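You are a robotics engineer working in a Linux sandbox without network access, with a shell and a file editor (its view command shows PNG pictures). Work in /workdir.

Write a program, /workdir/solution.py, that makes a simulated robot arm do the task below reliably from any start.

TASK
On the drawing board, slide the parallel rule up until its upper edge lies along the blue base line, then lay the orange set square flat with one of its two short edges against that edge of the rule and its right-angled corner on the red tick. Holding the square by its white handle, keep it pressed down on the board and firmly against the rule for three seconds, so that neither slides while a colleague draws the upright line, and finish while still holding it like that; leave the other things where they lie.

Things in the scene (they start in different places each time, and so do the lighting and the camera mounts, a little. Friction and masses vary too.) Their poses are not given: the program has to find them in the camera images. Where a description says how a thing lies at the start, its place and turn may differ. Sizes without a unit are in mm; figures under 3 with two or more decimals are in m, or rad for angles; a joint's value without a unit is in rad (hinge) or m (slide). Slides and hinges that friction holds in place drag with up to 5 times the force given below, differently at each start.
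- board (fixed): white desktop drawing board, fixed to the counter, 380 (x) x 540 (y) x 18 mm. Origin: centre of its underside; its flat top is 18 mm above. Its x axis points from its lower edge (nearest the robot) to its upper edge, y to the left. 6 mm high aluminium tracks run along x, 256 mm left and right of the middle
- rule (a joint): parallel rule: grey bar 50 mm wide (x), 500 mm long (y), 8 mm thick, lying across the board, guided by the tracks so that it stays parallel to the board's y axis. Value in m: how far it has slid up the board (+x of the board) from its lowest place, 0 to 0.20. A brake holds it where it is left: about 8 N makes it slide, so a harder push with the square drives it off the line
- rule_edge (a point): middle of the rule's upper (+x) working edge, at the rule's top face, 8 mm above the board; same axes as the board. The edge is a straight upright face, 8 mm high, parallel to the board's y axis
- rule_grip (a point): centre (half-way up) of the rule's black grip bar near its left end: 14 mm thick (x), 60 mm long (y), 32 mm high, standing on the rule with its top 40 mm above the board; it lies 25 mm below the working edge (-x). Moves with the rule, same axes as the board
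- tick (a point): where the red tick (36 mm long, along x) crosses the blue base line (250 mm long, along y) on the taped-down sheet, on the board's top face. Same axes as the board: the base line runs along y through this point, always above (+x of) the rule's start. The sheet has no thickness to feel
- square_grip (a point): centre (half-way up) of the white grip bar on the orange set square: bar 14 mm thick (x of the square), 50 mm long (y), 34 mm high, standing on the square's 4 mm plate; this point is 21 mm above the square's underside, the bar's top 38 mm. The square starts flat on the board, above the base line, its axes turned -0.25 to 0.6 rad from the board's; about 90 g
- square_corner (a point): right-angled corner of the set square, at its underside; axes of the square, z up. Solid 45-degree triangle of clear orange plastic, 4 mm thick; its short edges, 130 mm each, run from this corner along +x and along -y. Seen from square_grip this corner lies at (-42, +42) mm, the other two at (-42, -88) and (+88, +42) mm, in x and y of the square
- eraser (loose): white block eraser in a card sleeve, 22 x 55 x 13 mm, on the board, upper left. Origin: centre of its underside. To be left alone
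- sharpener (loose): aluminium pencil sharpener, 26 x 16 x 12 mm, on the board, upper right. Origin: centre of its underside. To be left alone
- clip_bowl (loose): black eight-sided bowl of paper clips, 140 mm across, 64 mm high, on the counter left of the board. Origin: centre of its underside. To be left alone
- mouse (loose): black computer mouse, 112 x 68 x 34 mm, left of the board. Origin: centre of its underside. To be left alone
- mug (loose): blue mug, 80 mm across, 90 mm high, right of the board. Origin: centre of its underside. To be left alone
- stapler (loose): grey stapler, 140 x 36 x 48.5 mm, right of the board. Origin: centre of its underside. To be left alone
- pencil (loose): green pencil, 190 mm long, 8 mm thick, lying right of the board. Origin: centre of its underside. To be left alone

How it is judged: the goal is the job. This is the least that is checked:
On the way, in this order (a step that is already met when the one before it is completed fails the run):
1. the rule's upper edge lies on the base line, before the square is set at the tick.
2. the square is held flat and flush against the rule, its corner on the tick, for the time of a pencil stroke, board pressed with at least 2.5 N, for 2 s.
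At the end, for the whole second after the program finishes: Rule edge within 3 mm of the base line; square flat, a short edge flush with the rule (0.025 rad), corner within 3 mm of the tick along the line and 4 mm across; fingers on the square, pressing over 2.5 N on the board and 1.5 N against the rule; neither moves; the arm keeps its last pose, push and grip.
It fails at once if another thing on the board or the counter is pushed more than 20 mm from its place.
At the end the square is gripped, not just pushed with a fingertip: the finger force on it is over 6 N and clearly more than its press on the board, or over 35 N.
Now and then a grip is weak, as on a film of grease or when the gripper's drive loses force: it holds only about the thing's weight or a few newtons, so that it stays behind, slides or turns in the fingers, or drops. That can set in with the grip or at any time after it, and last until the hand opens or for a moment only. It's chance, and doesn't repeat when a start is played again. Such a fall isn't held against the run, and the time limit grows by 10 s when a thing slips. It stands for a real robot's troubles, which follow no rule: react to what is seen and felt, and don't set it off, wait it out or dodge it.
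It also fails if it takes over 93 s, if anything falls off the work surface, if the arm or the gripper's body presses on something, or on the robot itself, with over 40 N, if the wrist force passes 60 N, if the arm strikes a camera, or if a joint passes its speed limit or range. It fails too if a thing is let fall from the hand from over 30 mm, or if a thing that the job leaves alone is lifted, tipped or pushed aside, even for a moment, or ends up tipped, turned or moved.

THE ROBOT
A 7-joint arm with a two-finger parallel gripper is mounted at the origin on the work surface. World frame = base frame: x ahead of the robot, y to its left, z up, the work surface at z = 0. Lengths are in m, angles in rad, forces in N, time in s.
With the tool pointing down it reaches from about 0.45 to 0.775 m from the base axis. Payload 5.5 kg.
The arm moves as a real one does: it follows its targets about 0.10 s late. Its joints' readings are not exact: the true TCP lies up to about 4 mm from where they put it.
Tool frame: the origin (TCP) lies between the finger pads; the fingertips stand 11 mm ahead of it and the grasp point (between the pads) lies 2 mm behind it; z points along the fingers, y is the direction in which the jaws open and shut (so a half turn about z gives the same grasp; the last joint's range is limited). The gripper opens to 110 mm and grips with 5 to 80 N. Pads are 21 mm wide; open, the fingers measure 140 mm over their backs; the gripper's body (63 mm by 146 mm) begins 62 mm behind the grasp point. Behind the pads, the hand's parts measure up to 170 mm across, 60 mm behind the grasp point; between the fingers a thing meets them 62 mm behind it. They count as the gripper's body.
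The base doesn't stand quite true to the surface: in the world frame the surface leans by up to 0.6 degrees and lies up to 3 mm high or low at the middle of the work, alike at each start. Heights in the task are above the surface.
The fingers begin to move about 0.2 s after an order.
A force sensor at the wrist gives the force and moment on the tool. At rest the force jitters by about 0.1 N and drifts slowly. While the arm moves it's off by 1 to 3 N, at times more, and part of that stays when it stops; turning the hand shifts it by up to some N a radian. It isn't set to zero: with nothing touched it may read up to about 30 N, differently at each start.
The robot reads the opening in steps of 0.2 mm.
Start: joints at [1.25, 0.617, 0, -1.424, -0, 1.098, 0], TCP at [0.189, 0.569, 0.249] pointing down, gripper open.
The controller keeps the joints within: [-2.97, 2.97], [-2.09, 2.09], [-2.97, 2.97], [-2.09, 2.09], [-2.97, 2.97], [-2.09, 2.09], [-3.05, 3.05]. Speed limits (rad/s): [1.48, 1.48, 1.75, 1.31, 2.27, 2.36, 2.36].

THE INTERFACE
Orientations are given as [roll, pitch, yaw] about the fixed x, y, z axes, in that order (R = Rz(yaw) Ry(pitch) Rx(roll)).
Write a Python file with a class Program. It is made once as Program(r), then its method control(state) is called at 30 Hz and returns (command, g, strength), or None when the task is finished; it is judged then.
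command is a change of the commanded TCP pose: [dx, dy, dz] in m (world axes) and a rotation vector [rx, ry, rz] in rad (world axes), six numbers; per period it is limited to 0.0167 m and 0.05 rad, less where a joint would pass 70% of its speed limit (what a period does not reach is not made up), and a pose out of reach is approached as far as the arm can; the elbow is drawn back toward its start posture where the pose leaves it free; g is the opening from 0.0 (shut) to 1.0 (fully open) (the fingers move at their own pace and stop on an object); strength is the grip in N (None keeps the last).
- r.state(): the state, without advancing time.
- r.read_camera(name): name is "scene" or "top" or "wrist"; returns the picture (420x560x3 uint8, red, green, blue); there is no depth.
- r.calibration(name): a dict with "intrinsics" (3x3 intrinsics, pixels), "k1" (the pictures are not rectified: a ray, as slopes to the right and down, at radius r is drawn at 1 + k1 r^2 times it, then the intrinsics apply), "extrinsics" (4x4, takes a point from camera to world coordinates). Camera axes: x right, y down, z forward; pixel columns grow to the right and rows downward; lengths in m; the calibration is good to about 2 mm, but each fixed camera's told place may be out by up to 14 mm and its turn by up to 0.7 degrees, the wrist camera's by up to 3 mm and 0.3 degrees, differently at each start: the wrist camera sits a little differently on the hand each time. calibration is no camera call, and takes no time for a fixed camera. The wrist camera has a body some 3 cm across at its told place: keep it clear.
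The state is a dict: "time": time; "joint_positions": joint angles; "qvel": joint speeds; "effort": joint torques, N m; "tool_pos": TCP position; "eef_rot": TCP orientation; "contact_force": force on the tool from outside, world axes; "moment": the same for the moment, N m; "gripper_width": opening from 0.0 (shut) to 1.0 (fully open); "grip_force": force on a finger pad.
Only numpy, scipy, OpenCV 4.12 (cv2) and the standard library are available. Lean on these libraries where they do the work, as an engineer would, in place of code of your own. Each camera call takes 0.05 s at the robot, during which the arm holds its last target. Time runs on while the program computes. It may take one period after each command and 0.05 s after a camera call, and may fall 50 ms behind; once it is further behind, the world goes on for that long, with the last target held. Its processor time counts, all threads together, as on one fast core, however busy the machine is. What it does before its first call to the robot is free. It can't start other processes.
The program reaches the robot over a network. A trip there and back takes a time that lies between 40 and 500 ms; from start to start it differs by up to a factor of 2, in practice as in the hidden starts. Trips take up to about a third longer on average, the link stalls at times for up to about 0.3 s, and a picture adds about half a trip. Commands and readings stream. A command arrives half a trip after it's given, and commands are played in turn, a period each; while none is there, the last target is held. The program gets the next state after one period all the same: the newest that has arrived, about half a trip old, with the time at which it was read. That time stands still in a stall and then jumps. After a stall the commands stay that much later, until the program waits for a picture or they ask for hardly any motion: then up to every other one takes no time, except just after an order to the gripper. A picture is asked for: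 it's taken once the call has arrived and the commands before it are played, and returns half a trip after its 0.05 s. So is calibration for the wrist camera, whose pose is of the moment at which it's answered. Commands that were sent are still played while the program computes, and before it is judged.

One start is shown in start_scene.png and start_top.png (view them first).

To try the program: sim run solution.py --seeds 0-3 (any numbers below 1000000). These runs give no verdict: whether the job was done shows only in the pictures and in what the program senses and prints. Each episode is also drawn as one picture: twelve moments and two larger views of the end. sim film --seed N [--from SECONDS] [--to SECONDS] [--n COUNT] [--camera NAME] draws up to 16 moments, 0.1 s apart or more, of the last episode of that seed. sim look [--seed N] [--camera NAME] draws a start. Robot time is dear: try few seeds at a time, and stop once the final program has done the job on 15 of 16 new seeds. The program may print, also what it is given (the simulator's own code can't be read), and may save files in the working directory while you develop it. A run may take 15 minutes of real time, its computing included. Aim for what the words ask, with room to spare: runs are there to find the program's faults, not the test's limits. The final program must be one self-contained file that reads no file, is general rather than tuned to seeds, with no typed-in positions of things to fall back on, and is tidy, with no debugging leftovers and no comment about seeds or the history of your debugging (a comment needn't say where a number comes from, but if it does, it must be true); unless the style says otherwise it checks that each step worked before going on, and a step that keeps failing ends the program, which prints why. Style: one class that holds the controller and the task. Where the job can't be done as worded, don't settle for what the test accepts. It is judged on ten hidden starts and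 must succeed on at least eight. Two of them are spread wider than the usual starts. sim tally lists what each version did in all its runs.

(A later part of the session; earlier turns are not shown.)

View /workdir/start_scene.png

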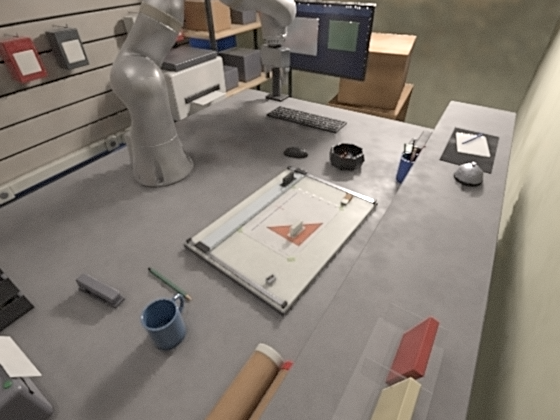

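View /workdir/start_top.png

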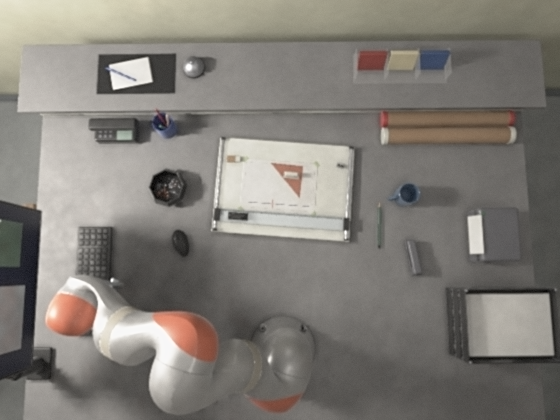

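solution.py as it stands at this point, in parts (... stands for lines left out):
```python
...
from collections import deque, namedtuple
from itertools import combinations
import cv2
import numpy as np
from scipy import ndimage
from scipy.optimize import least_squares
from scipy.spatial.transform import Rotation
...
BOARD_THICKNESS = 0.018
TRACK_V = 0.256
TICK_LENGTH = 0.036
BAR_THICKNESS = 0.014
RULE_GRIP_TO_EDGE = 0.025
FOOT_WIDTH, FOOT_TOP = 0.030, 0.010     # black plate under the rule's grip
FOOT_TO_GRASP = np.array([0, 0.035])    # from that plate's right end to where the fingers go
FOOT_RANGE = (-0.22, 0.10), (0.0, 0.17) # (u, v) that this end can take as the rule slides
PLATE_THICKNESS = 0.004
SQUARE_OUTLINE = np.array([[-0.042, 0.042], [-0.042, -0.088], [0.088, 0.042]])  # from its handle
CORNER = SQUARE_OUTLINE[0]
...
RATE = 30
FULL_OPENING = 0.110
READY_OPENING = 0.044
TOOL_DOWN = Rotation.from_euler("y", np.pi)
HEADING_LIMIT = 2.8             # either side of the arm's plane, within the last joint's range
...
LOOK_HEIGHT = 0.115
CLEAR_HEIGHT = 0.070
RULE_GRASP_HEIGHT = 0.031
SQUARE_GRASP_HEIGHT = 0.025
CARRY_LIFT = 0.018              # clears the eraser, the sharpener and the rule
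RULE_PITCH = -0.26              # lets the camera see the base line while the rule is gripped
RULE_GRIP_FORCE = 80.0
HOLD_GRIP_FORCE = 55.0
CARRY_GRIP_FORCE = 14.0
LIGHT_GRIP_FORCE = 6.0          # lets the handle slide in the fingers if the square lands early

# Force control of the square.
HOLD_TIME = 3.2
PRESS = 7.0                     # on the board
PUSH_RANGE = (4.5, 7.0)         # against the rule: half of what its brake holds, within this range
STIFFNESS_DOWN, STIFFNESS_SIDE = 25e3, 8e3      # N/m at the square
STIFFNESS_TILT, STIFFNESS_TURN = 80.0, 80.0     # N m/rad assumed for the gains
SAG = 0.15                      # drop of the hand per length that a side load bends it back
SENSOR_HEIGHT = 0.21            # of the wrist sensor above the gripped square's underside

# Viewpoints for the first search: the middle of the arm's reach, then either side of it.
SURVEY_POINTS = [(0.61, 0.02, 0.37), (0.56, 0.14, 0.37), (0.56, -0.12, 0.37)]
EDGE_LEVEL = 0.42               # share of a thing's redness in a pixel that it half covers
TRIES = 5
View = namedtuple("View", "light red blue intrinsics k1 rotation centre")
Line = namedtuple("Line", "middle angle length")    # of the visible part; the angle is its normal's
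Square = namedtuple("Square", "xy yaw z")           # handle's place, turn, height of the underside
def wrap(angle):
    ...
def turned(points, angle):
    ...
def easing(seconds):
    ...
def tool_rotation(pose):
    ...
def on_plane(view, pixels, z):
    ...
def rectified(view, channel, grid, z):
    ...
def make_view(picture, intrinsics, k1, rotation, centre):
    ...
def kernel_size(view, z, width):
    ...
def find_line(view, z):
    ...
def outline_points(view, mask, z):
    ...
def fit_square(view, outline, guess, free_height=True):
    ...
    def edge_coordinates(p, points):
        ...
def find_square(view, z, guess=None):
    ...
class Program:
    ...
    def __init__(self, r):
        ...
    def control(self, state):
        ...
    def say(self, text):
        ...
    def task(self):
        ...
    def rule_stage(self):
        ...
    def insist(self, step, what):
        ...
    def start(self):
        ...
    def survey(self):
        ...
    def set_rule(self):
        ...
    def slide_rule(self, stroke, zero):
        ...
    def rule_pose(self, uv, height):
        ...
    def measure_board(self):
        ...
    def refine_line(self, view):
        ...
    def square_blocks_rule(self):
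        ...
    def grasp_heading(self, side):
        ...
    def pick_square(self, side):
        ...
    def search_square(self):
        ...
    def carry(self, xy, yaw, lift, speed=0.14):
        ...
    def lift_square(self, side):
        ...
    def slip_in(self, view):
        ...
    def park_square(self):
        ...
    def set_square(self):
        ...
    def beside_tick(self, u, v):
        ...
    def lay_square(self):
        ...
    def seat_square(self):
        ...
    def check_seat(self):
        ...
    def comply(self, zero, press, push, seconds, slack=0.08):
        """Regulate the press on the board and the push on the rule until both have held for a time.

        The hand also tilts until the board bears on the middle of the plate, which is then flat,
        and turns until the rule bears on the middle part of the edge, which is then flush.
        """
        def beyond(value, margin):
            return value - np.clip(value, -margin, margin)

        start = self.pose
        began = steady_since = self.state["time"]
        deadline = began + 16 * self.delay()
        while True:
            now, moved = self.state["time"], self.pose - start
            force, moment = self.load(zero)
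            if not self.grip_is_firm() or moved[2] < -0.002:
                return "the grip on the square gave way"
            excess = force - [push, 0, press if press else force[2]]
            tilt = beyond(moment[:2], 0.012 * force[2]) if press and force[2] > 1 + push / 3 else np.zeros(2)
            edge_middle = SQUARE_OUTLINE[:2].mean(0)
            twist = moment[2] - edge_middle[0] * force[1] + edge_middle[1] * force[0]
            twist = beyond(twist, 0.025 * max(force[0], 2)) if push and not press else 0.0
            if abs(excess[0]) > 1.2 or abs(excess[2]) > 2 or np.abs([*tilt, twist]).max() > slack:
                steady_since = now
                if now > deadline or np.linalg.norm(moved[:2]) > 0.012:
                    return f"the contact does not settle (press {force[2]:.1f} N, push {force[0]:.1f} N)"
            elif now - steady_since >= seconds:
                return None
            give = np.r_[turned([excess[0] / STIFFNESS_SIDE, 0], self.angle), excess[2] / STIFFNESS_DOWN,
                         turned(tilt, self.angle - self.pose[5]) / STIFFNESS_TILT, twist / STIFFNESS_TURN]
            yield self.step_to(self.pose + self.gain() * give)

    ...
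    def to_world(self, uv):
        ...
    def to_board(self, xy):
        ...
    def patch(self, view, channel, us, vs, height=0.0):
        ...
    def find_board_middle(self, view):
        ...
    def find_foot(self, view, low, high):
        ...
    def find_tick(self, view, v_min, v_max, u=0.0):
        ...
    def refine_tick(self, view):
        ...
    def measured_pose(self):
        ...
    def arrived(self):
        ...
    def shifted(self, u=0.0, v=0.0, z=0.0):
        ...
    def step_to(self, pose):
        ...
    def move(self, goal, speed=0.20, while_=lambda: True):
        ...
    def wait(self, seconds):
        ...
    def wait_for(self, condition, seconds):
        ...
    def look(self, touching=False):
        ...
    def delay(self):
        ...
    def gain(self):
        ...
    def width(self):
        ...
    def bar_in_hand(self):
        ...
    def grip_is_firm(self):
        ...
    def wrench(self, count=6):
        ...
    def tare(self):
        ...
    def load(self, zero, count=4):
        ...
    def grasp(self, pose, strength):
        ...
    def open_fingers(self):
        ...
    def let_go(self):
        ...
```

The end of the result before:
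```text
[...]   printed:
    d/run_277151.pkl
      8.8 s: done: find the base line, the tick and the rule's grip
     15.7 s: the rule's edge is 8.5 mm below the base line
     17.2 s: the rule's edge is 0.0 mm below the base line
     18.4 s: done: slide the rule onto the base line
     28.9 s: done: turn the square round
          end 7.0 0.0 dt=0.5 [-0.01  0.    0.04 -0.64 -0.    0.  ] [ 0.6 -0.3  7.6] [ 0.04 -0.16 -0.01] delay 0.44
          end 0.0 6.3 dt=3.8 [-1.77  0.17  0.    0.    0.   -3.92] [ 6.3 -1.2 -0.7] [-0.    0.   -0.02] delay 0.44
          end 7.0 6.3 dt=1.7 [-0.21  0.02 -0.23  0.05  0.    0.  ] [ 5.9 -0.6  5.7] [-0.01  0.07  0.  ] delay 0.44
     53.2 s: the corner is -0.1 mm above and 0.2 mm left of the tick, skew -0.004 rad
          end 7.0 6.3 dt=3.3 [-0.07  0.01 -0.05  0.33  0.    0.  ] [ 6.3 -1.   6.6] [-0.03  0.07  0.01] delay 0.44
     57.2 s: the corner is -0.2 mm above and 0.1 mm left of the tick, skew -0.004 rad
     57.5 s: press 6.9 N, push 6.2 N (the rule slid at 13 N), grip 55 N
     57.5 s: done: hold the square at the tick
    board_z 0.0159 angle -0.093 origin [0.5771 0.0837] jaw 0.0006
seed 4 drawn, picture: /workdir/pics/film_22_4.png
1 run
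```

```bash
cd /workdir; sed -i 's/80.0, 80.0  /80.0, 50.0  /; s/began + 16 \* self.delay()/began + 20 * self.delay()/' solution.py; cat solution.py | sed -n 1,380p
```

```bash
cd /workdir; sed -n '381,$p' solution.py; awk 'length>115' solution.py
```

```text
"""Slide a parallel rule onto the base line, then hold a set square against it at the tick.

Everything is measured with the wrist camera. Gaps that must close exactly (rule to line,
corner to tick) are read within one picture, so that calibration errors cancel.

Board coordinates (u, v): u runs up the board from the base line, v to the left from the
board's middle. A hand pose is [x, y, z, roll, pitch, heading]; with zero angles the tool points
down, the camera is on its +x side and the jaws close along y.
"""
from collections import deque, namedtuple
from itertools import combinations

import cv2
import numpy as np
from scipy import ndimage
from scipy.optimize import least_squares
from scipy.spatial.transform import Rotation

cv2.setNumThreads(1)

# Sizes of the things.
BOARD_THICKNESS = 0.018
TRACK_V = 0.256
TICK_LENGTH = 0.036
BAR_THICKNESS = 0.014
RULE_GRIP_TO_EDGE = 0.025
FOOT_WIDTH, FOOT_TOP = 0.030, 0.010     # black plate under the rule's grip
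FOOT_TO_GRASP = np.array([0, 0.035])    # from that plate's right end to where the fingers go
FOOT_RANGE = (-0.22, 0.10), (0.0, 0.17) # (u, v) that this end can take as the rule slides
PLATE_THICKNESS = 0.004
SQUARE_OUTLINE = np.array([[-0.042, 0.042], [-0.042, -0.088], [0.088, 0.042]])  # from its handle
CORNER = SQUARE_OUTLINE[0]

# The hand.
RATE = 30
FULL_OPENING = 0.110
READY_OPENING = 0.044
TOOL_DOWN = Rotation.from_euler("y", np.pi)
HEADING_LIMIT = 2.8             # either side of the arm's plane, within the last joint's range

# Working heights of the TCP above the board, and grips.
LOOK_HEIGHT = 0.115
CLEAR_HEIGHT = 0.070
RULE_GRASP_HEIGHT = 0.031
SQUARE_GRASP_HEIGHT = 0.025
CARRY_LIFT = 0.018              # clears the eraser, the sharpener and the rule
RULE_PITCH = -0.26              # lets the camera see the base line while the rule is gripped
RULE_GRIP_FORCE = 80.0
HOLD_GRIP_FORCE = 55.0
CARRY_GRIP_FORCE = 14.0
LIGHT_GRIP_FORCE = 6.0          # lets the handle slide in the fingers if the square lands early

# Force control of the square.
HOLD_TIME = 3.2
PRESS = 7.0                     # on the board
PUSH_RANGE = (4.5, 7.0)         # against the rule: half of what its brake holds, within this range
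STIFFNESS_DOWN, STIFFNESS_SIDE = 25e3, 8e3      # N/m at the square
STIFFNESS_TILT, STIFFNESS_TURN = 80.0, 50.0     # N m/rad assumed for the gains
SAG = 0.15                      # drop of the hand per length that a side load bends it back
SENSOR_HEIGHT = 0.21            # of the wrist sensor above the gripped square's underside

# Viewpoints for the first search: the middle of the arm's reach, then either side of it.
SURVEY_POINTS = [(0.61, 0.02, 0.37), (0.56, 0.14, 0.37), (0.56, -0.12, 0.37)]
EDGE_LEVEL = 0.42               # share of a thing's redness in a pixel that it half covers
TRIES = 5

View = namedtuple("View", "light red blue intrinsics k1 rotation centre")
Line = namedtuple("Line", "middle angle length")    # of the visible part; the angle is its normal's
Square = namedtuple("Square", "xy yaw z")           # handle's place, turn, height of the underside


# ---------------------------------------------------------------- geometry

def wrap(angle):
    return (angle + np.pi) % (2 * np.pi) - np.pi


def turned(points, angle):
    c, s = np.cos(angle), np.sin(angle)
    return np.asarray(points) @ np.array([[c, s], [-s, c]])


def easing(seconds):
    """Shares of a move, one per period, that start and end smoothly."""
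    s = np.linspace(0, 1, int(seconds * RATE) + 2)
    return np.diff(s * s * (3 - 2 * s))


def tool_rotation(pose):
    return Rotation.from_euler("xyz", pose[3:]) * TOOL_DOWN


def on_plane(view, pixels, z):
    """World xy at which the pixels' rays reach height z."""
    slopes = cv2.undistortPoints(np.asarray(pixels, float).reshape(-1, 1, 2), view.intrinsics,
                                 np.array([view.k1, 0, 0, 0])).reshape(-1, 2)
    rays = np.c_[slopes, np.ones(len(slopes))] @ view.rotation.T
    return view.centre[:2] + rays[:, :2] * ((z - view.centre[2]) / rays[:, 2:])


def rectified(view, channel, grid, z):
    """A channel sampled on a grid of world xy at height z; NaN outside the picture."""
    local = (np.dstack([grid, np.full(grid.shape[:2], z)]) - view.centre) @ view.rotation
    slopes = local[..., :2] / local[..., 2:]
    slopes *= 1 + view.k1 * (slopes ** 2).sum(-1, keepdims=True)
    pixels = slopes * np.diag(view.intrinsics)[:2] + view.intrinsics[:2, 2]
    return ndimage.map_coordinates(channel, [pixels[..., 1], pixels[..., 0]], order=1, cval=np.nan)


# ---------------------------------------------------------------- vision

def make_view(picture, intrinsics, k1, rotation, centre):
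    """Log brightness and log colour ratios, whose contrasts do not depend on the lighting."""
    r, g, b = cv2.split(picture.astype(np.float32) + 4)
    red = np.log(r / g)
    return View(np.log((r + g) / 2), red - np.median(red[:len(red) // 2]), np.log(2 * b / (r + g)),
                intrinsics, k1, rotation, centre)


def kernel_size(view, z, width):
    """An odd number of pixels that spans a width at height z, blur included."""
    return int(width / 2 * view.intrinsics[0, 0] / (view.centre[2] - z)) * 2 + 3


def find_line(view, z):
    """The thin dark blue stroke at height z; None if it is not seen."""
    stroke, halo, margin = (np.ones((kernel_size(view, z, w),) * 2, np.uint8) for w in (0.007, 0.011, 0.030))
    paper = cv2.morphologyEx(view.light, cv2.MORPH_CLOSE, stroke)
    dark = paper - view.light
    blue = cv2.morphologyEx(cv2.GaussianBlur(view.blue, (0, 0), 0.8), cv2.MORPH_TOPHAT, halo)
    white = np.percentile(paper, 90)
    # The bluish rule looks like a stroke where it runs past its black grip.
    on_paper = (paper > white - 0.5) & (cv2.erode(paper, margin) > white - 0.75)
    rows, cols = np.nonzero(on_paper & (dark > 0.13) & (blue > np.maximum(0.018, 0.06 * dark)))
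    if len(rows) < 30:
        return None
    points, weights = on_plane(view, np.c_[cols, rows], z), dark[rows, cols]
    best = 0
    for angle in np.arange(-0.6, 0.6, 0.008):
        across = turned(points, -angle)[:, 0]
        votes = np.convolve(np.bincount(((across - across.min()) / 0.001).astype(int)), [1, 1, 1])
        if votes.max() > best:
            best = votes.max()
            offsets = across - across.min() - (votes.argmax() - 0.5) * 0.001
    along = points[:, 1] - np.median(points[np.abs(offsets) < 0.003, 1])
    for _ in range(3):
        near = (np.abs(offsets) < 0.003) & (np.abs(along) < 0.15)
        if near.sum() < 30:
            return None
        middle = np.average(points[near], axis=0, weights=weights[near])
        angle = -np.arctan(np.polyfit(points[near, 1], points[near, 0], 1, w=weights[near] ** 0.5)[0])
        offsets, along = turned(points - middle, -angle).T
    length = 0.004 * len(np.unique(np.round(along[near] / 0.004)))
    return Line(middle, angle, length) if length > 0.015 else None


def outline_points(view, mask, z):
    """The outline of a red blob, finer than a pixel, as world xy at height z."""
    level = EDGE_LEVEL * np.median(view.red[mask])
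    nearby = cv2.dilate(mask.astype(np.uint8), np.ones((5, 5), np.uint8))
    fine = cv2.resize(view.red * nearby, None, fx=3, fy=3) > level
    contours, _ = cv2.findContours(fine.astype(np.uint8), cv2.RETR_EXTERNAL, cv2.CHAIN_APPROX_NONE)
    return on_plane(view, (np.vstack(contours)[::3, 0] - 1) / 3, z)


def fit_square(view, outline, guess, free_height=True):
    """Fit the plate's silhouette to outline points: (Square, length of edge that agrees)."""
    camera, range_ = view.centre[:2], view.centre[2] - guess.z
    edges = np.roll(SQUARE_OUTLINE, -1, axis=0) - SQUARE_OUTLINE
    lengths = np.linalg.norm(edges, axis=1)
    tangents = edges / lengths[:, None]
    normals = turned(tangents, -np.pi / 2)

    def edge_coordinates(p, points):
        eye = turned(camera - p[:2], -p[2])
        # An edge that faces the camera shows its underside's rim, the others their top's.
        heights = p[3] + PLATE_THICKNESS * (((eye - SQUARE_OUTLINE) * normals).sum(1) < 0)
        scales = (view.centre[2] - heights) / range_
        local = eye + turned(points - camera, -p[2])[:, None] * scales[:, None] - SQUARE_OUTLINE
        across, along = (local * normals).sum(-1) / scales, (local * tangents).sum(-1)
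        nearest = np.hypot(across, along - np.clip(along, 0, lengths)).argmin(1)
        index = np.arange(len(points))
        return across[index, nearest], np.clip(along, 0, lengths)[index, nearest] + nearest

    p, anchor = np.r_[guess.xy, guess.yaw, guess.z], 0.05 if free_height else 300
    for gate in (0.008, 0.004, 0.002, 0.001):
        near = outline[np.abs(edge_coordinates(p, outline)[0]) < gate + 0.002 * range_]
        if len(near) < 40:
            return guess, 0.0
        p = least_squares(lambda q: np.r_[edge_coordinates(q, near)[0], anchor * (q[3] - guess.z)], p,
                          loss="soft_l1", f_scale=gate / 8, x_scale=[1, 1, 15, 5], max_nfev=10).x
    across, along = edge_coordinates(p, outline)
    stations = np.unique(np.round(along[np.abs(across) < 0.004 * range_] / 0.004))
    return Square(p[:2], wrap(p[2]), p[3]), 0.004 * len(stations)


def find_square(view, z, guess=None):
    """The orange triangle, in the hand near a guess or else lying at height z; None if not seen."""
    orange = (cv2.GaussianBlur(view.red, (0, 0), 1) > 0.17).astype(np.uint8)
    disc = cv2.getStructuringElement(cv2.MORPH_ELLIPSE, (kernel_size(view, z, 0.006),) * 2)
    orange = cv2.morphologyEx(orange, cv2.MORPH_OPEN, disc)         # drops the tick
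    _, labels, stats, _ = cv2.connectedComponentsWithStats(orange)
    areas = stats[1:, cv2.CC_STAT_AREA]
    blobs = [1 + i for i in np.argsort(-areas)[:3] if areas[i] > 200]
    if not blobs:
        return None
    if guess is not None:
        # From the square's -y side the hand hides one edge, and two edges do not give the height.
        three_edges = turned(view.centre[:2] - guess.xy, -guess.yaw)[1] > 0
        points = outline_points(view, np.isin(labels, blobs), guess.z)
        square, support = fit_square(view, points, guess, three_edges)
        return square if support > 0.11 else None
    # The eraser's sleeve is orange too, and the handle can cut the square's picture in two.
    for group in [*combinations(blobs, 1), *combinations(blobs, 2)]:
        points = outline_points(view, np.isin(labels, group), z)
        hull = cv2.convexHull((1000 * points).astype(np.int32))
        corners = cv2.minEnclosingTriangle(hull)[1].reshape(3, 2) / 1000
        spokes = corners - corners.mean(0)
        spoke = spokes[np.linalg.norm(spokes, axis=1).argmin()]     # towards the right angle
        yaw = np.arctan2(spoke[1], spoke[0]) - np.arctan2(CORNER[1], CORNER[0])
        xy = corners.mean(0) - turned(SQUARE_OUTLINE.mean(0), yaw)
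        square, support = fit_square(view, points, Square(xy, yaw, z))
        if support > 0.26 and abs(square.z - z) < 0.08 * (view.centre[2] - z):
            return square
    return None


class Program:
    """The task is a generator that yields one command per control period."""

    def __init__(self, r):
        self.robot = r
        self.state = None
        self.stale = 0                      # periods since the last fresh state
        self.wrenches = deque(maxlen=RATE)
        self.trips = []                     # network round trips, timed on the pictures
        self.pose = None                    # commanded hand pose
        self.opening = FULL_OPENING
        self.strength = CARRY_GRIP_FORCE
        self.lens = None                    # intrinsics and k1 of the wrist camera
        self.mount = None                   # its rotation and place in the tool frame
        self.jaw_offset = 0.0               # where the camera sees the middle of the jaws
        self.origin = None                  # world xy of board coordinates (0, 0)
        self.angle = None                   # turn of the board
        self.board_z = BOARD_THICKNESS
        self.tick = None                    # (u, v) at which the tick was last seen
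        self.foot = None                    # the same for the foot of the rule's grip
        self.drag = 0.0                     # force that made the rule slide
        self.square = None                  # where the square was last seen or put
        self.rest_z = None                  # TCP height at which it was gripped, while it is held
        self.steps = self.task()

    def control(self, state):
        fresh = self.state is None or state["time"] > self.state["time"]
        if fresh:
            self.wrenches.append(np.r_[state["contact_force"], state["moment"]])
        self.state, self.stale = state, 0 if fresh else self.stale + 1
        try:
            return next(self.steps), self.opening / FULL_OPENING, self.strength
        except StopIteration:
            return None
        except RuntimeError as reason:
            self.say(f"giving up: {reason}")
            return None

    def say(self, text):
        print(f"{self.state['time']:5.1f} s: {text}")

    # ------------------------------------------------------------ the task

    def task(self):
        self.start()
        yield from self.survey()
        yield from self.rule_stage()
        yield from self.insist(self.set_square, "hold the square at the tick")

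    def rule_stage(self):
        if self.square_blocks_rule():
            yield from self.insist(self.park_square, "move the square out of the rule's way")
        if self.foot is None:
            yield from self.insist(self.measure_board, "find the base line, the tick and the rule's grip")
        yield from self.insist(self.set_rule, "slide the rule onto the base line")

    def insist(self, step, what):
        """Repeat a step, which returns None or what went wrong, letting go in between."""
        for _ in range(TRIES):
            trouble = yield from step()
            if trouble is None:
                self.say(f"done: {what}")
                return
            self.say(trouble)
            yield from self.let_go()
        raise RuntimeError(f"could not {what}: {trouble}")

    def start(self):
        calibration = self.robot.calibration("wrist")
        camera = np.asarray(calibration["extrinsics"])
        tool = Rotation.from_euler("xyz", self.state["eef_rot"]).as_matrix()
        self.lens = np.asarray(calibration["intrinsics"], float), calibration["k1"]
        self.mount = tool.T @ camera[:3, :3], tool.T @ (camera[:3, 3] - self.state["tool_pos"])
        self.pose = self.measured_pose()

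    def survey(self):
        """Find the base line, the board's middle and the square from high up."""
        for point in SURVEY_POINTS:
            yield from self.move(np.r_[point, 0, 0, 0], speed=0.30)
            view = yield from self.look()
            line, square = find_line(view, self.board_z), find_square(view, self.board_z)
            if line is not None and line.length > 0.04 and square is not None:
                self.origin, self.angle = line.middle, line.angle
                self.origin = self.to_world([0, self.find_board_middle(view)])
                self.square = square._replace(z=self.board_z)
                return
        raise RuntimeError("the base line and the set square are not both in sight")

    # ------------------------------------------------------------ the rule

    def set_rule(self):
        for _ in range(3):
            yield from self.move(self.rule_pose(self.foot + FOOT_TO_GRASP, CLEAR_HEIGHT))
            foot = self.find_foot((yield from self.look()), *FOOT_RANGE)
            if foot is None:
                return "the rule's grip is not in sight"
            if np.linalg.norm(self.to_world(foot + FOOT_TO_GRASP) - self.pose[:2]) < 0.005:
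                break
        else:
            return "the hand does not get above the rule's grip"
        zero = self.wrench(1)
        trouble = yield from self.grasp(self.rule_pose(foot + FOOT_TO_GRASP, RULE_GRASP_HEIGHT), RULE_GRIP_FORCE)
        if trouble:
            return trouble
        gap = -foot[0] - RULE_GRIP_TO_EDGE
        for _ in range(6):
            # Stop once just short of the line, for a close look before the rule hides it.
            trouble = yield from self.slide_rule(gap - 0.008 if gap > 0.015 else gap, zero)
            if trouble:
                return trouble
            view = yield from self.look(touching=True)
            foot = self.to_board(self.pose[:2]) - FOOT_TO_GRASP
            foot = self.find_foot(view, foot - 0.015, foot + 0.015)
            if foot is None or not self.bar_in_hand():
                return "the rule's grip is no longer in the hand"
            edge = self.to_world(foot + [RULE_GRIP_TO_EDGE, 0])
            if self.to_board(edge)[0] < -0.005:
                self.refine_line(view)
            gap = -self.to_board(edge)[0]
            self.say(f"the rule's edge is {1000 * gap:.1f} mm below the base line")
            if abs(gap) < 0.0006:
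                give = 0.8 * self.load(zero)[0][0] / STIFFNESS_SIDE
                yield from self.move(self.shifted(u=give, z=SAG * give))
                yield from self.let_go()
                return None
        return "the rule does not come to rest on the base line"

    def slide_rule(self, stroke, zero):
        """Slide the gripped rule by a stroke, yielding to the forces across its tracks."""
        direction = np.sign(stroke)
        thrusts = [-self.load(zero)[0][0]]
        # An arm that is not yet leaning on the rule bends before the rule moves.
        stroke = abs(stroke) + max(0.7 * self.drag - direction * thrusts[0], 0) / STIFFNESS_SIDE
        # The first millimetres, in which the load builds up, are taken slowly.
        lead_in = min(stroke, 0.004) if direction * thrusts[0] < 5 else 0.0
        steps = np.r_[lead_in * easing(lead_in / 0.0027), (stroke - lead_in) * easing(0.3 + stroke / 0.03),
                      np.zeros(RATE // 5)]
        for step in steps:
            force = self.load(zero)[0]
            if not self.bar_in_hand():
                return "the grip on the rule gave way"
            if np.linalg.norm(force) > 52:
                return "the rule is stuck"
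            give = force * self.gain() / [np.inf, 2 * STIFFNESS_SIDE, STIFFNESS_DOWN]
            give[2] += SAG * (-force[0] - thrusts[-1]) / STIFFNESS_SIDE
            thrusts.append(-force[0])
            yield self.step_to(self.shifted(direction * step, *give[1:]))
        if stroke > 0.005:
            self.drag = np.percentile(np.abs(thrusts), 70)
        return None

    def rule_pose(self, uv, height):
        return np.r_[self.to_world(uv), self.board_z + height, 0, RULE_PITCH, self.angle - np.pi / 2]
```

```text

    def measure_board(self):
        """Triangulate the base line from two views of the board's left half; find tick and grip in them."""
        self.opening = READY_OPENING
        views, lines = [], []
        for uv in ([0.045, 0.095], [-0.055, 0.165]):
            yield from self.move(self.rule_pose(uv, LOOK_HEIGHT))
            views.append((yield from self.look()))
            lines.append(find_line(views[-1], self.board_z))
            if lines[-1] is None or abs(self.to_board(lines[-1].middle)[0]) > 0.025:
                return "the base line is not in sight"
        baseline = turned(views[0].centre[:2] - views[1].centre[:2], -lines[0].angle)[0]
        disparity = turned(lines[0].middle - lines[1].middle, -lines[0].angle)[0]
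        camera_z = views[1].centre[2]
        board_z = camera_z - (camera_z - self.board_z) * baseline / (baseline - disparity)
        line = find_line(views[1], board_z)
        if line is None or abs(board_z - BOARD_THICKNESS) > 0.015:
            return "the two views of the base line disagree"
        self.board_z, self.angle = board_z, lines[0].angle
        self.origin = self.to_world([self.to_board(line.middle)[0], 0])
        if self.find_tick(views[0], -0.12, 0.09) is None and self.find_tick(views[1], 0.05, 0.14) is None:
            return "the tick is not in sight"
        if self.find_foot(views[1], *FOOT_RANGE) is None:
            return "the rule's grip is not in sight"
        return None

    def refine_line(self, view):
        line = find_line(view, self.board_z)
        if line is not None and abs(self.to_board(line.middle)[0]) < 0.003:
            self.origin = self.to_world([self.to_board(line.middle)[0], 0])

    # ------------------------------------------------------------ the square

    def square_blocks_rule(self):
        outline = self.square.xy + turned(SQUARE_OUTLINE, self.square.yaw)
        return self.to_board(outline)[:, 0].min() < 0.012

    def grasp_heading(self, side):
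        """Heading that puts the camera on the square's +y (side 1) or -y (side -1) side; None if out of range."""
        arm = np.arctan2(self.square.xy[1], self.square.xy[0])
        twist = wrap(self.square.yaw + side * np.pi / 2 - arm)
        return arm + twist if abs(twist) < HEADING_LIMIT else None

    def pick_square(self, side):
        """Look at the square from close by, grip its handle and look again."""
        self.opening = READY_OPENING
        heading = self.grasp_heading(side)
        stand_off = self.square.xy - turned([0.04, 0], heading)
        yield from self.move(np.r_[stand_off, self.board_z + LOOK_HEIGHT, 0, 0, heading])
        square = find_square((yield from self.look()), self.board_z)
        if square is None:
            yield from self.search_square()
            return "the square was not where it was expected"
        turn, self.square = wrap(square.yaw - self.square.yaw), square
        if abs(turn) > 0.15:
            return "the square has turned since it was last seen"
        z = self.board_z + np.clip(square.z - self.board_z, -0.002, 0.012)
        heading += turn
        # Err up the board, so that the closing jaws cannot shove the square into the rule.
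        xy = square.xy - turned([0, self.jaw_offset], heading) + turned([0.001, 0], self.angle)
        yield from self.move(np.r_[xy, z + CLEAR_HEIGHT, 0, 0, heading])
        if not (yield from self.wait_for(self.arrived, 1.5)):
            return "the hand does not get above the square's handle"
        for _ in range(2):
            trouble = yield from self.grasp(np.r_[xy, z + SQUARE_GRASP_HEIGHT, 0, 0, heading], CARRY_GRIP_FORCE)
            if not trouble:
                view = yield from self.look(touching=True)
                if self.grip_is_firm():
                    break
            self.say(trouble or "the grip on the square gave way")
            yield from self.open_fingers()
        else:
            return "no firm grip on the square"
        square = find_square(view, z, square)
        if square is None:
            return "the square is not seen in the hand"
        self.square, self.rest_z = square, self.pose[2]
        self.jaw_offset = turned(square.xy - self.pose[:2], -heading)[1]
        return None

    def search_square(self):
        self.opening = FULL_OPENING
        for point in SURVEY_POINTS:
            yield from self.move(np.r_[point, 0, 0, 0])
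            square = find_square((yield from self.look()), self.board_z)
            if square is not None:
                self.square = square._replace(z=self.board_z)
                return
        raise RuntimeError("the set square is nowhere in sight")

    def carry(self, xy, yaw, lift, speed=0.14):
        """Take the gripped square to a place, turn and height, stopping early if the grip fails."""
        turn = wrap(self.pose[5] + yaw - self.square.yaw) - self.pose[5]
        offset = turned(self.square.xy - self.pose[:2], turn)
        goal = np.r_[xy - offset, self.rest_z + lift, self.pose[3:5], self.pose[5] + turn]
        yield from self.move(goal, speed, while_=self.bar_in_hand)

    def lift_square(self, side):
        trouble = yield from self.pick_square(side)
        if trouble:
            return trouble
        yield from self.carry(self.square.xy, self.square.yaw, CARRY_LIFT, speed=0.05)
        return self.slip_in((yield from self.look()))

    def slip_in(self, view):
        """What is wrong, if the square no longer sits in the hand as it did."""
        seen = find_square(view, self.square.z, self.square)
        if seen is None or not self.bar_in_hand():
            return "the square slipped out of the fingers"
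        sight = [(s.xy + turned(SQUARE_OUTLINE, s.yaw) - view.centre[:2]) / (view.centre[2] - s.z)
                 for s in (seen, self.square)]
        ahead = turned(sight[1], -self.pose[5])[:, 0] > -0.5        # corners that the hand does not hide
        if np.abs(sight[0] - sight[1])[ahead].max() > 0.009:
            return "the square slid in the fingers"
        return None

    def park_square(self):
        """Lay the square, turned the way it is needed, in the free middle of the board."""
        headings = {side: self.grasp_heading(side) for side in (1, -1)}
        side = min((s for s in headings if headings[s] is not None),
                   key=lambda s: abs(headings[s] - self.pose[5]) + abs(headings[s] - s * np.pi / 2))
        trouble = yield from self.lift_square(side)
        if trouble:
            return trouble
        place = self.to_world([0.108, 0])
        yield from self.carry(place, self.square.yaw, CARRY_LIFT)
        yield from self.carry(place, self.angle, CARRY_LIFT)
        if not self.bar_in_hand():
            return "the square slipped out of the fingers"
        yield from self.let_go()
        return None

    def set_square(self):
        if abs(wrap(self.square.yaw - self.angle)) > 0.9:
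            yield from self.insist(self.park_square, "turn the square round")
        for stage in (self.lift_square(1), self.lay_square(), self.seat_square()):
            trouble = yield from stage
            if trouble:
                return trouble
        return None

    def beside_tick(self, u, v):
        """Where the handle is when the corner lies at (u, v) from the tick."""
        return self.to_world(self.tick + [u, v] - CORNER)

    def lay_square(self):
        """Set the square down flat, a little short of the rule and of the tick."""
        yield from self.carry(self.beside_tick(0.016, -0.016), self.angle, CARRY_LIFT)
        view = yield from self.look()
        trouble = self.slip_in(view) or self.refine_tick(view)
        if trouble:
            return trouble
        zero = self.wrench(2)
        yield from self.carry(self.beside_tick(0.008, -0.009), self.angle, 0.002, speed=0.03)
        yield from self.wait(self.delay())
        step = 16 / STIFFNESS_DOWN / self.delay() / RATE        # some 16 N build up before the touch is felt
        while self.load(zero, 2)[0][2] < 3:
            if self.pose[2] < self.rest_z - 0.004 or not self.grip_is_firm():
                return "the square gives way instead of pressing on the board"
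            yield self.step_to(self.shifted(z=-step if self.stale < 3 else 0))
        yield from self.move(self.shifted(z=8 / STIFFNESS_DOWN))
        self.strength = HOLD_GRIP_FORCE
        yield from self.wait(self.delay())
        yield from self.wait_for(self.grip_is_firm, 0.8)
        return (yield from self.comply(zero, PRESS, 0, 0.2))

    def seat_square(self):
        """Bring the flat square to the tick, lean it on the rule, press it down and hold it."""
        view = yield from self.look(touching=True)
        square = find_square(view, self.square.z, self.square)
        trouble = self.refine_tick(view) if square else "the square is not seen in the hand"
        if trouble:
            return trouble
        self.square, self.rest_z = square, self.pose[2]
        # Meeting the rule just off the board keeps the board's friction out of the measured push.
        yield from self.move(self.shifted(z=0.0008))
        yield from self.carry(self.beside_tick(0.0015, 0), self.angle, 0.0008, speed=0.015)
        zero = yield from self.tare()
        push = np.clip(self.drag / 2, *PUSH_RANGE)
        trouble = yield from self.comply(zero, 0, push, 0.2)
        if trouble:
            return trouble
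        yield from self.move(self.shifted(z=-0.0008), speed=0.002)
        for seconds, slack in ((0.3, 0.08), (HOLD_TIME, 0.2)):
            trouble = ((yield from self.comply(zero, PRESS, push, seconds, slack))
                       or (yield from self.check_seat()))
            if trouble:
                return trouble
        trouble = yield from self.comply(zero, PRESS, push, 0.2, slack)
        force = self.load(zero)[0]
        self.say(f"press {force[2]:.1f} N, push {force[0]:.1f} N (the rule slid at {self.drag:.0f} N), "
                 f"grip {self.state['grip_force']:.0f} N")
        return trouble

    def check_seat(self):
        square = find_square((yield from self.look(touching=True)), self.square.z, self.square)
        if square is None:
            return "the square is not seen in the hand"
        self.square = square
        u, v = self.to_board(square.xy + turned(CORNER, square.yaw)) - self.tick
        skew = wrap(square.yaw - self.angle)
        self.say(f"the corner is {1000 * u:.1f} mm above and {1000 * v:.1f} mm left of the tick, "
                 f"skew {skew:.3f} rad")
        if abs(v) > 0.0015 or abs(skew) > 0.018:
            return "the square is not on the tick and flush"
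        if abs(u) > 0.0022:
            yield from self.let_go()
            yield from self.rule_stage()
            return "the rule had left the base line"
        return None

    def comply(self, zero, press, push, seconds, slack=0.08):
        """Regulate the press on the board and the push on the rule until both have held for a time.

        The hand also tilts until the board bears on the middle of the plate, which is then flat,
        and turns until the rule bears on the middle part of the edge, which is then flush.
        """
        def beyond(value, margin):
            return value - np.clip(value, -margin, margin)

        start = self.pose
        began = steady_since = self.state["time"]
        deadline = began + 20 * self.delay()
        while True:
            now, moved = self.state["time"], self.pose - start
            force, moment = self.load(zero)
            if not self.grip_is_firm() or moved[2] < -0.002:
                return "the grip on the square gave way"
            excess = force - [push, 0, press if press else force[2]]
            tilt = beyond(moment[:2], 0.012 * force[2]) if press and force[2] > 1 + push / 3 else np.zeros(2)
            edge_middle = SQUARE_OUTLINE[:2].mean(0)
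            twist = moment[2] - edge_middle[0] * force[1] + edge_middle[1] * force[0]
            twist = beyond(twist, 0.025 * max(force[0], 2)) if push and not press else 0.0
            if abs(excess[0]) > 1.2 or abs(excess[2]) > 2 or np.abs([*tilt, twist]).max() > slack:
                steady_since = now
                if now > deadline or np.linalg.norm(moved[:2]) > 0.012:
                    return f"the contact does not settle (press {force[2]:.1f} N, push {force[0]:.1f} N)"
            elif now - steady_since >= seconds:
                return None
            give = np.r_[turned([excess[0] / STIFFNESS_SIDE, 0], self.angle), excess[2] / STIFFNESS_DOWN,
                         turned(tilt, self.angle - self.pose[5]) / STIFFNESS_TILT, twist / STIFFNESS_TURN]
            yield self.step_to(self.pose + self.gain() * give)

    # ------------------------------------------------------------ measuring on the board

    def to_world(self, uv):
        return self.origin + turned(uv, self.angle)

    def to_board(self, xy):
        return turned(xy - self.origin, -self.angle)

    def patch(self, view, channel, us, vs, height=0.0):
        grid = self.to_world(np.stack(np.meshgrid(us, vs, indexing="ij"), -1))
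        return rectified(view, channel, grid, self.board_z + height)

    def find_board_middle(self, view):
        """The v that lies half-way between the two tracks."""
        step, vs = 0.002, np.arange(-0.42, 0.42, 0.002)
        patch = self.patch(view, view.light, np.arange(0, 0.18, 0.004), vs)
        edges = np.abs(np.median(np.nan_to_num(np.gradient(patch, axis=1)), axis=0))
        tracks = ndimage.gaussian_filter1d(edges, 0.008 / step)
        shift = round(TRACK_V / step)
        score = np.roll(tracks, shift) + np.roll(tracks, -shift)
        return vs[np.where(np.abs(vs) < 0.16, score, 0).argmax()]

    def find_foot(self, view, low, high):
        """(u, v) of the middle of the right end of the black foot under the rule's grip, or None."""
        step, margin = 0.0004, 0.02
        us = np.arange(low[0] - margin, high[0] + margin, step)
        vs = np.arange(low[1], high[1] + margin, step)
        patch = self.patch(view, view.light, us, vs, FOOT_TOP)
        du, dv = (ndimage.gaussian_filter(np.nan_to_num(g), 0.0009 / step) for g in np.gradient(patch, step))
        sides = ndimage.uniform_filter1d(du, round(0.006 / step), axis=1)
        end = ndimage.uniform_filter1d(dv, round(0.024 / step), axis=0)
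        half, inset = round(FOOT_WIDTH / 2 / step), round(0.0045 / step)
        edges = [np.roll(sides, (-half, -inset), (0, 1)), -np.roll(sides, (half, -inset), (0, 1)), -end]
        score = np.cbrt(np.prod(np.maximum(edges, 0), axis=0))[half:-half, :-inset]
        i, j = np.unravel_index(score.argmax(), score.shape)
        if score[i, j] < 100:
            return None
        self.foot = np.array([us[i + half], vs[j]])
        return self.foot

    def find_tick(self, view, v_min, v_max, u=0.0):
        """(u, v) of the tick's middle, judged from its half above the base line, or None."""
        step = 0.00025
        us, vs = u + np.arange(-0.004, 0.034, step), np.arange(v_min, v_max, step)
        red = np.nan_to_num(self.patch(view, view.red, us, vs))
        ridge = ndimage.white_tophat(red, (1, round(0.008 / step)))
        ridge = ndimage.grey_opening(ridge, (round(0.006 / step), 1))       # at least this long
        across = ridge[us < u + 0.02].mean(0)
        if across.max() < 0.05:
            return None
        stroke = (np.abs(vs - vs[across.argmax()]) < 0.004) & (across > 0.5 * across.max())
        along = ridge[:, stroke].mean(1)
        top = us[along > EDGE_LEVEL * along.max()].max()
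        self.tick = np.array([top - TICK_LENGTH / 2, np.average(vs[stroke], weights=across[stroke])])
        return self.tick

    def refine_tick(self, view):
        u, v = self.tick
        return "the tick is not in sight" if self.find_tick(view, v - 0.025, v + 0.025, u) is None else None

    # ------------------------------------------------------------ the hand

    def measured_pose(self):
        rotation = Rotation.from_euler("xyz", self.state["eef_rot"]) * TOOL_DOWN.inv()
        return np.r_[self.state["tool_pos"], rotation.as_euler("xyz")]

    def arrived(self):
        return np.linalg.norm(self.state["tool_pos"] - self.pose[:3]) < 0.003

    def shifted(self, u=0.0, v=0.0, z=0.0):
        """The commanded pose, moved along the board's axes."""
        return self.pose + np.r_[turned([u, v], self.angle), z, 0, 0, 0]

    def step_to(self, pose):
        """The command that leads to a nearby pose; a held square is reckoned to go along."""
        turn = tool_rotation(pose) * tool_rotation(self.pose).inv()
        command = np.r_[pose[:3] - self.pose[:3], turn.as_rotvec()]
        if self.rest_z is not None:
            xy, yaw, z = self.square
            change = pose - self.pose
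            self.square = Square(pose[:2] + turned(xy - self.pose[:2], change[5]), yaw + change[5], z + change[2])
        self.pose = pose
        return command

    def move(self, goal, speed=0.20, while_=lambda: True):
        """A smooth straight move at a mean speed, cut short when a condition fails."""
        change = goal - self.pose
        distance, turn = np.linalg.norm(change[:3]), np.linalg.norm(change[3:])
        seconds = max(np.hypot(distance / speed, turn / 0.93), 2.2 * distance ** 0.5, 0.2)
        radii = np.linalg.norm([self.pose[:2], goal[:2]], axis=1)
        if radii.max() > 0.73:      # near full stretch the elbow's speed limits radial moves
            seconds = max(seconds, np.ptp(radii) / 0.08)
        for share in easing(seconds):
            if not while_():
                return
            yield self.step_to(self.pose + share * change)

    def wait(self, seconds):
        for _ in range(round(seconds * RATE)):
            yield np.zeros(6)

    def wait_for(self, condition, seconds):
        for _ in range(round(seconds * RATE)):
            if condition():
                return True
            yield np.zeros(6)
        return False

    def look(self, touching=False):
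        """Let the arm come to rest and take a wrist picture."""
        yield from self.wait(0.3)
        for _ in range(4):
            asked = self.state["time"]
            picture = self.robot.read_camera("wrist")
            state = self.robot.state()
            self.trips.append((state["time"] - asked - 0.05) / 1.5)
            yield np.zeros(6)
            if np.abs(state["qvel"]).max() < 0.02:
                break
        if not touching and np.abs(self.measured_pose() - self.pose).max() > 0.002:
            self.step_to(self.measured_pose())      # adopt what a speed or reach limit left undone
        tool = Rotation.from_euler("xyz", state["eef_rot"]).as_matrix()
        return make_view(picture, *self.lens, tool @ self.mount[0], state["tool_pos"] + tool @ self.mount[1])

    def delay(self):
        """Time from a command until its effect shows in the smoothed force."""
        return np.median(self.trips) + 0.2

    def gain(self):
        """Share of a force error to yield to per period: none while the link stalls."""
        return 0.5 / self.delay() / RATE if self.stale < 3 else 0.0

    def width(self):
        return self.state["gripper_width"] * FULL_OPENING

    def bar_in_hand(self):
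        return abs(self.width() - BAR_THICKNESS) < 0.003

    def grip_is_firm(self):
        return self.bar_in_hand() and self.state["grip_force"] > 0.7 * self.strength

    def wrench(self, count=6):
        return np.mean(list(self.wrenches)[-count:], axis=0)

    def tare(self):
        yield from self.wait(self.delay() + 0.45)
        return self.wrench(8)

    def load(self, zero, count=4):
        """Force on the hand, and moment about the point of the board below it, in the board's axes."""
        force, moment = Rotation.from_euler("z", -self.angle).apply((self.wrench(count) - zero).reshape(2, 3))
        return force, moment + np.cross([0, 0, SENSOR_HEIGHT], force)

    def grasp(self, pose, strength):
        """Lower the open fingers around a grip bar, shut them gently on it, then tighten the grip."""
        yield from self.move(pose, speed=0.06)
        self.opening, self.strength = 2 * BAR_THICKNESS, CARRY_GRIP_FORCE
        while self.opening > BAR_THICKNESS - 0.002:
            self.opening -= 0.04 / RATE
            yield np.zeros(6)
        self.opening = 0.0
        touched = yield from self.wait_for(lambda: self.state["grip_force"] > 0.4 * self.strength, 1.4)
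        if touched and self.width() < BAR_THICKNESS + 0.009:
            self.strength = strength
            if (yield from self.wait_for(self.grip_is_firm, 1.2)):
                return None
        return f"no firm grip ({1000 * self.width():.0f} mm, {self.state['grip_force']:.0f} N)"

    def open_fingers(self):
        self.rest_z, self.strength = None, LIGHT_GRIP_FORCE
        self.opening = np.clip(self.width() + 0.01, READY_OPENING, FULL_OPENING)
        if not (yield from self.wait_for(lambda: self.width() > BAR_THICKNESS + 0.008, 3)):
            raise RuntimeError("the fingers do not open")

    def let_go(self):
        """Lower a held square onto the board, open the fingers and rise clear of the grip bars."""
        self.strength = LIGHT_GRIP_FORCE
        if self.rest_z is not None and self.pose[2] > self.rest_z + 0.001:
            yield from self.wait(self.delay())
            yield from self.carry(self.square.xy, self.square.yaw, 0.0005, speed=0.035)
        yield from self.open_fingers()
        rise = self.board_z + CLEAR_HEIGHT - self.pose[2]
        if rise > 0:
            yield from self.move(self.shifted(z=rise))
```

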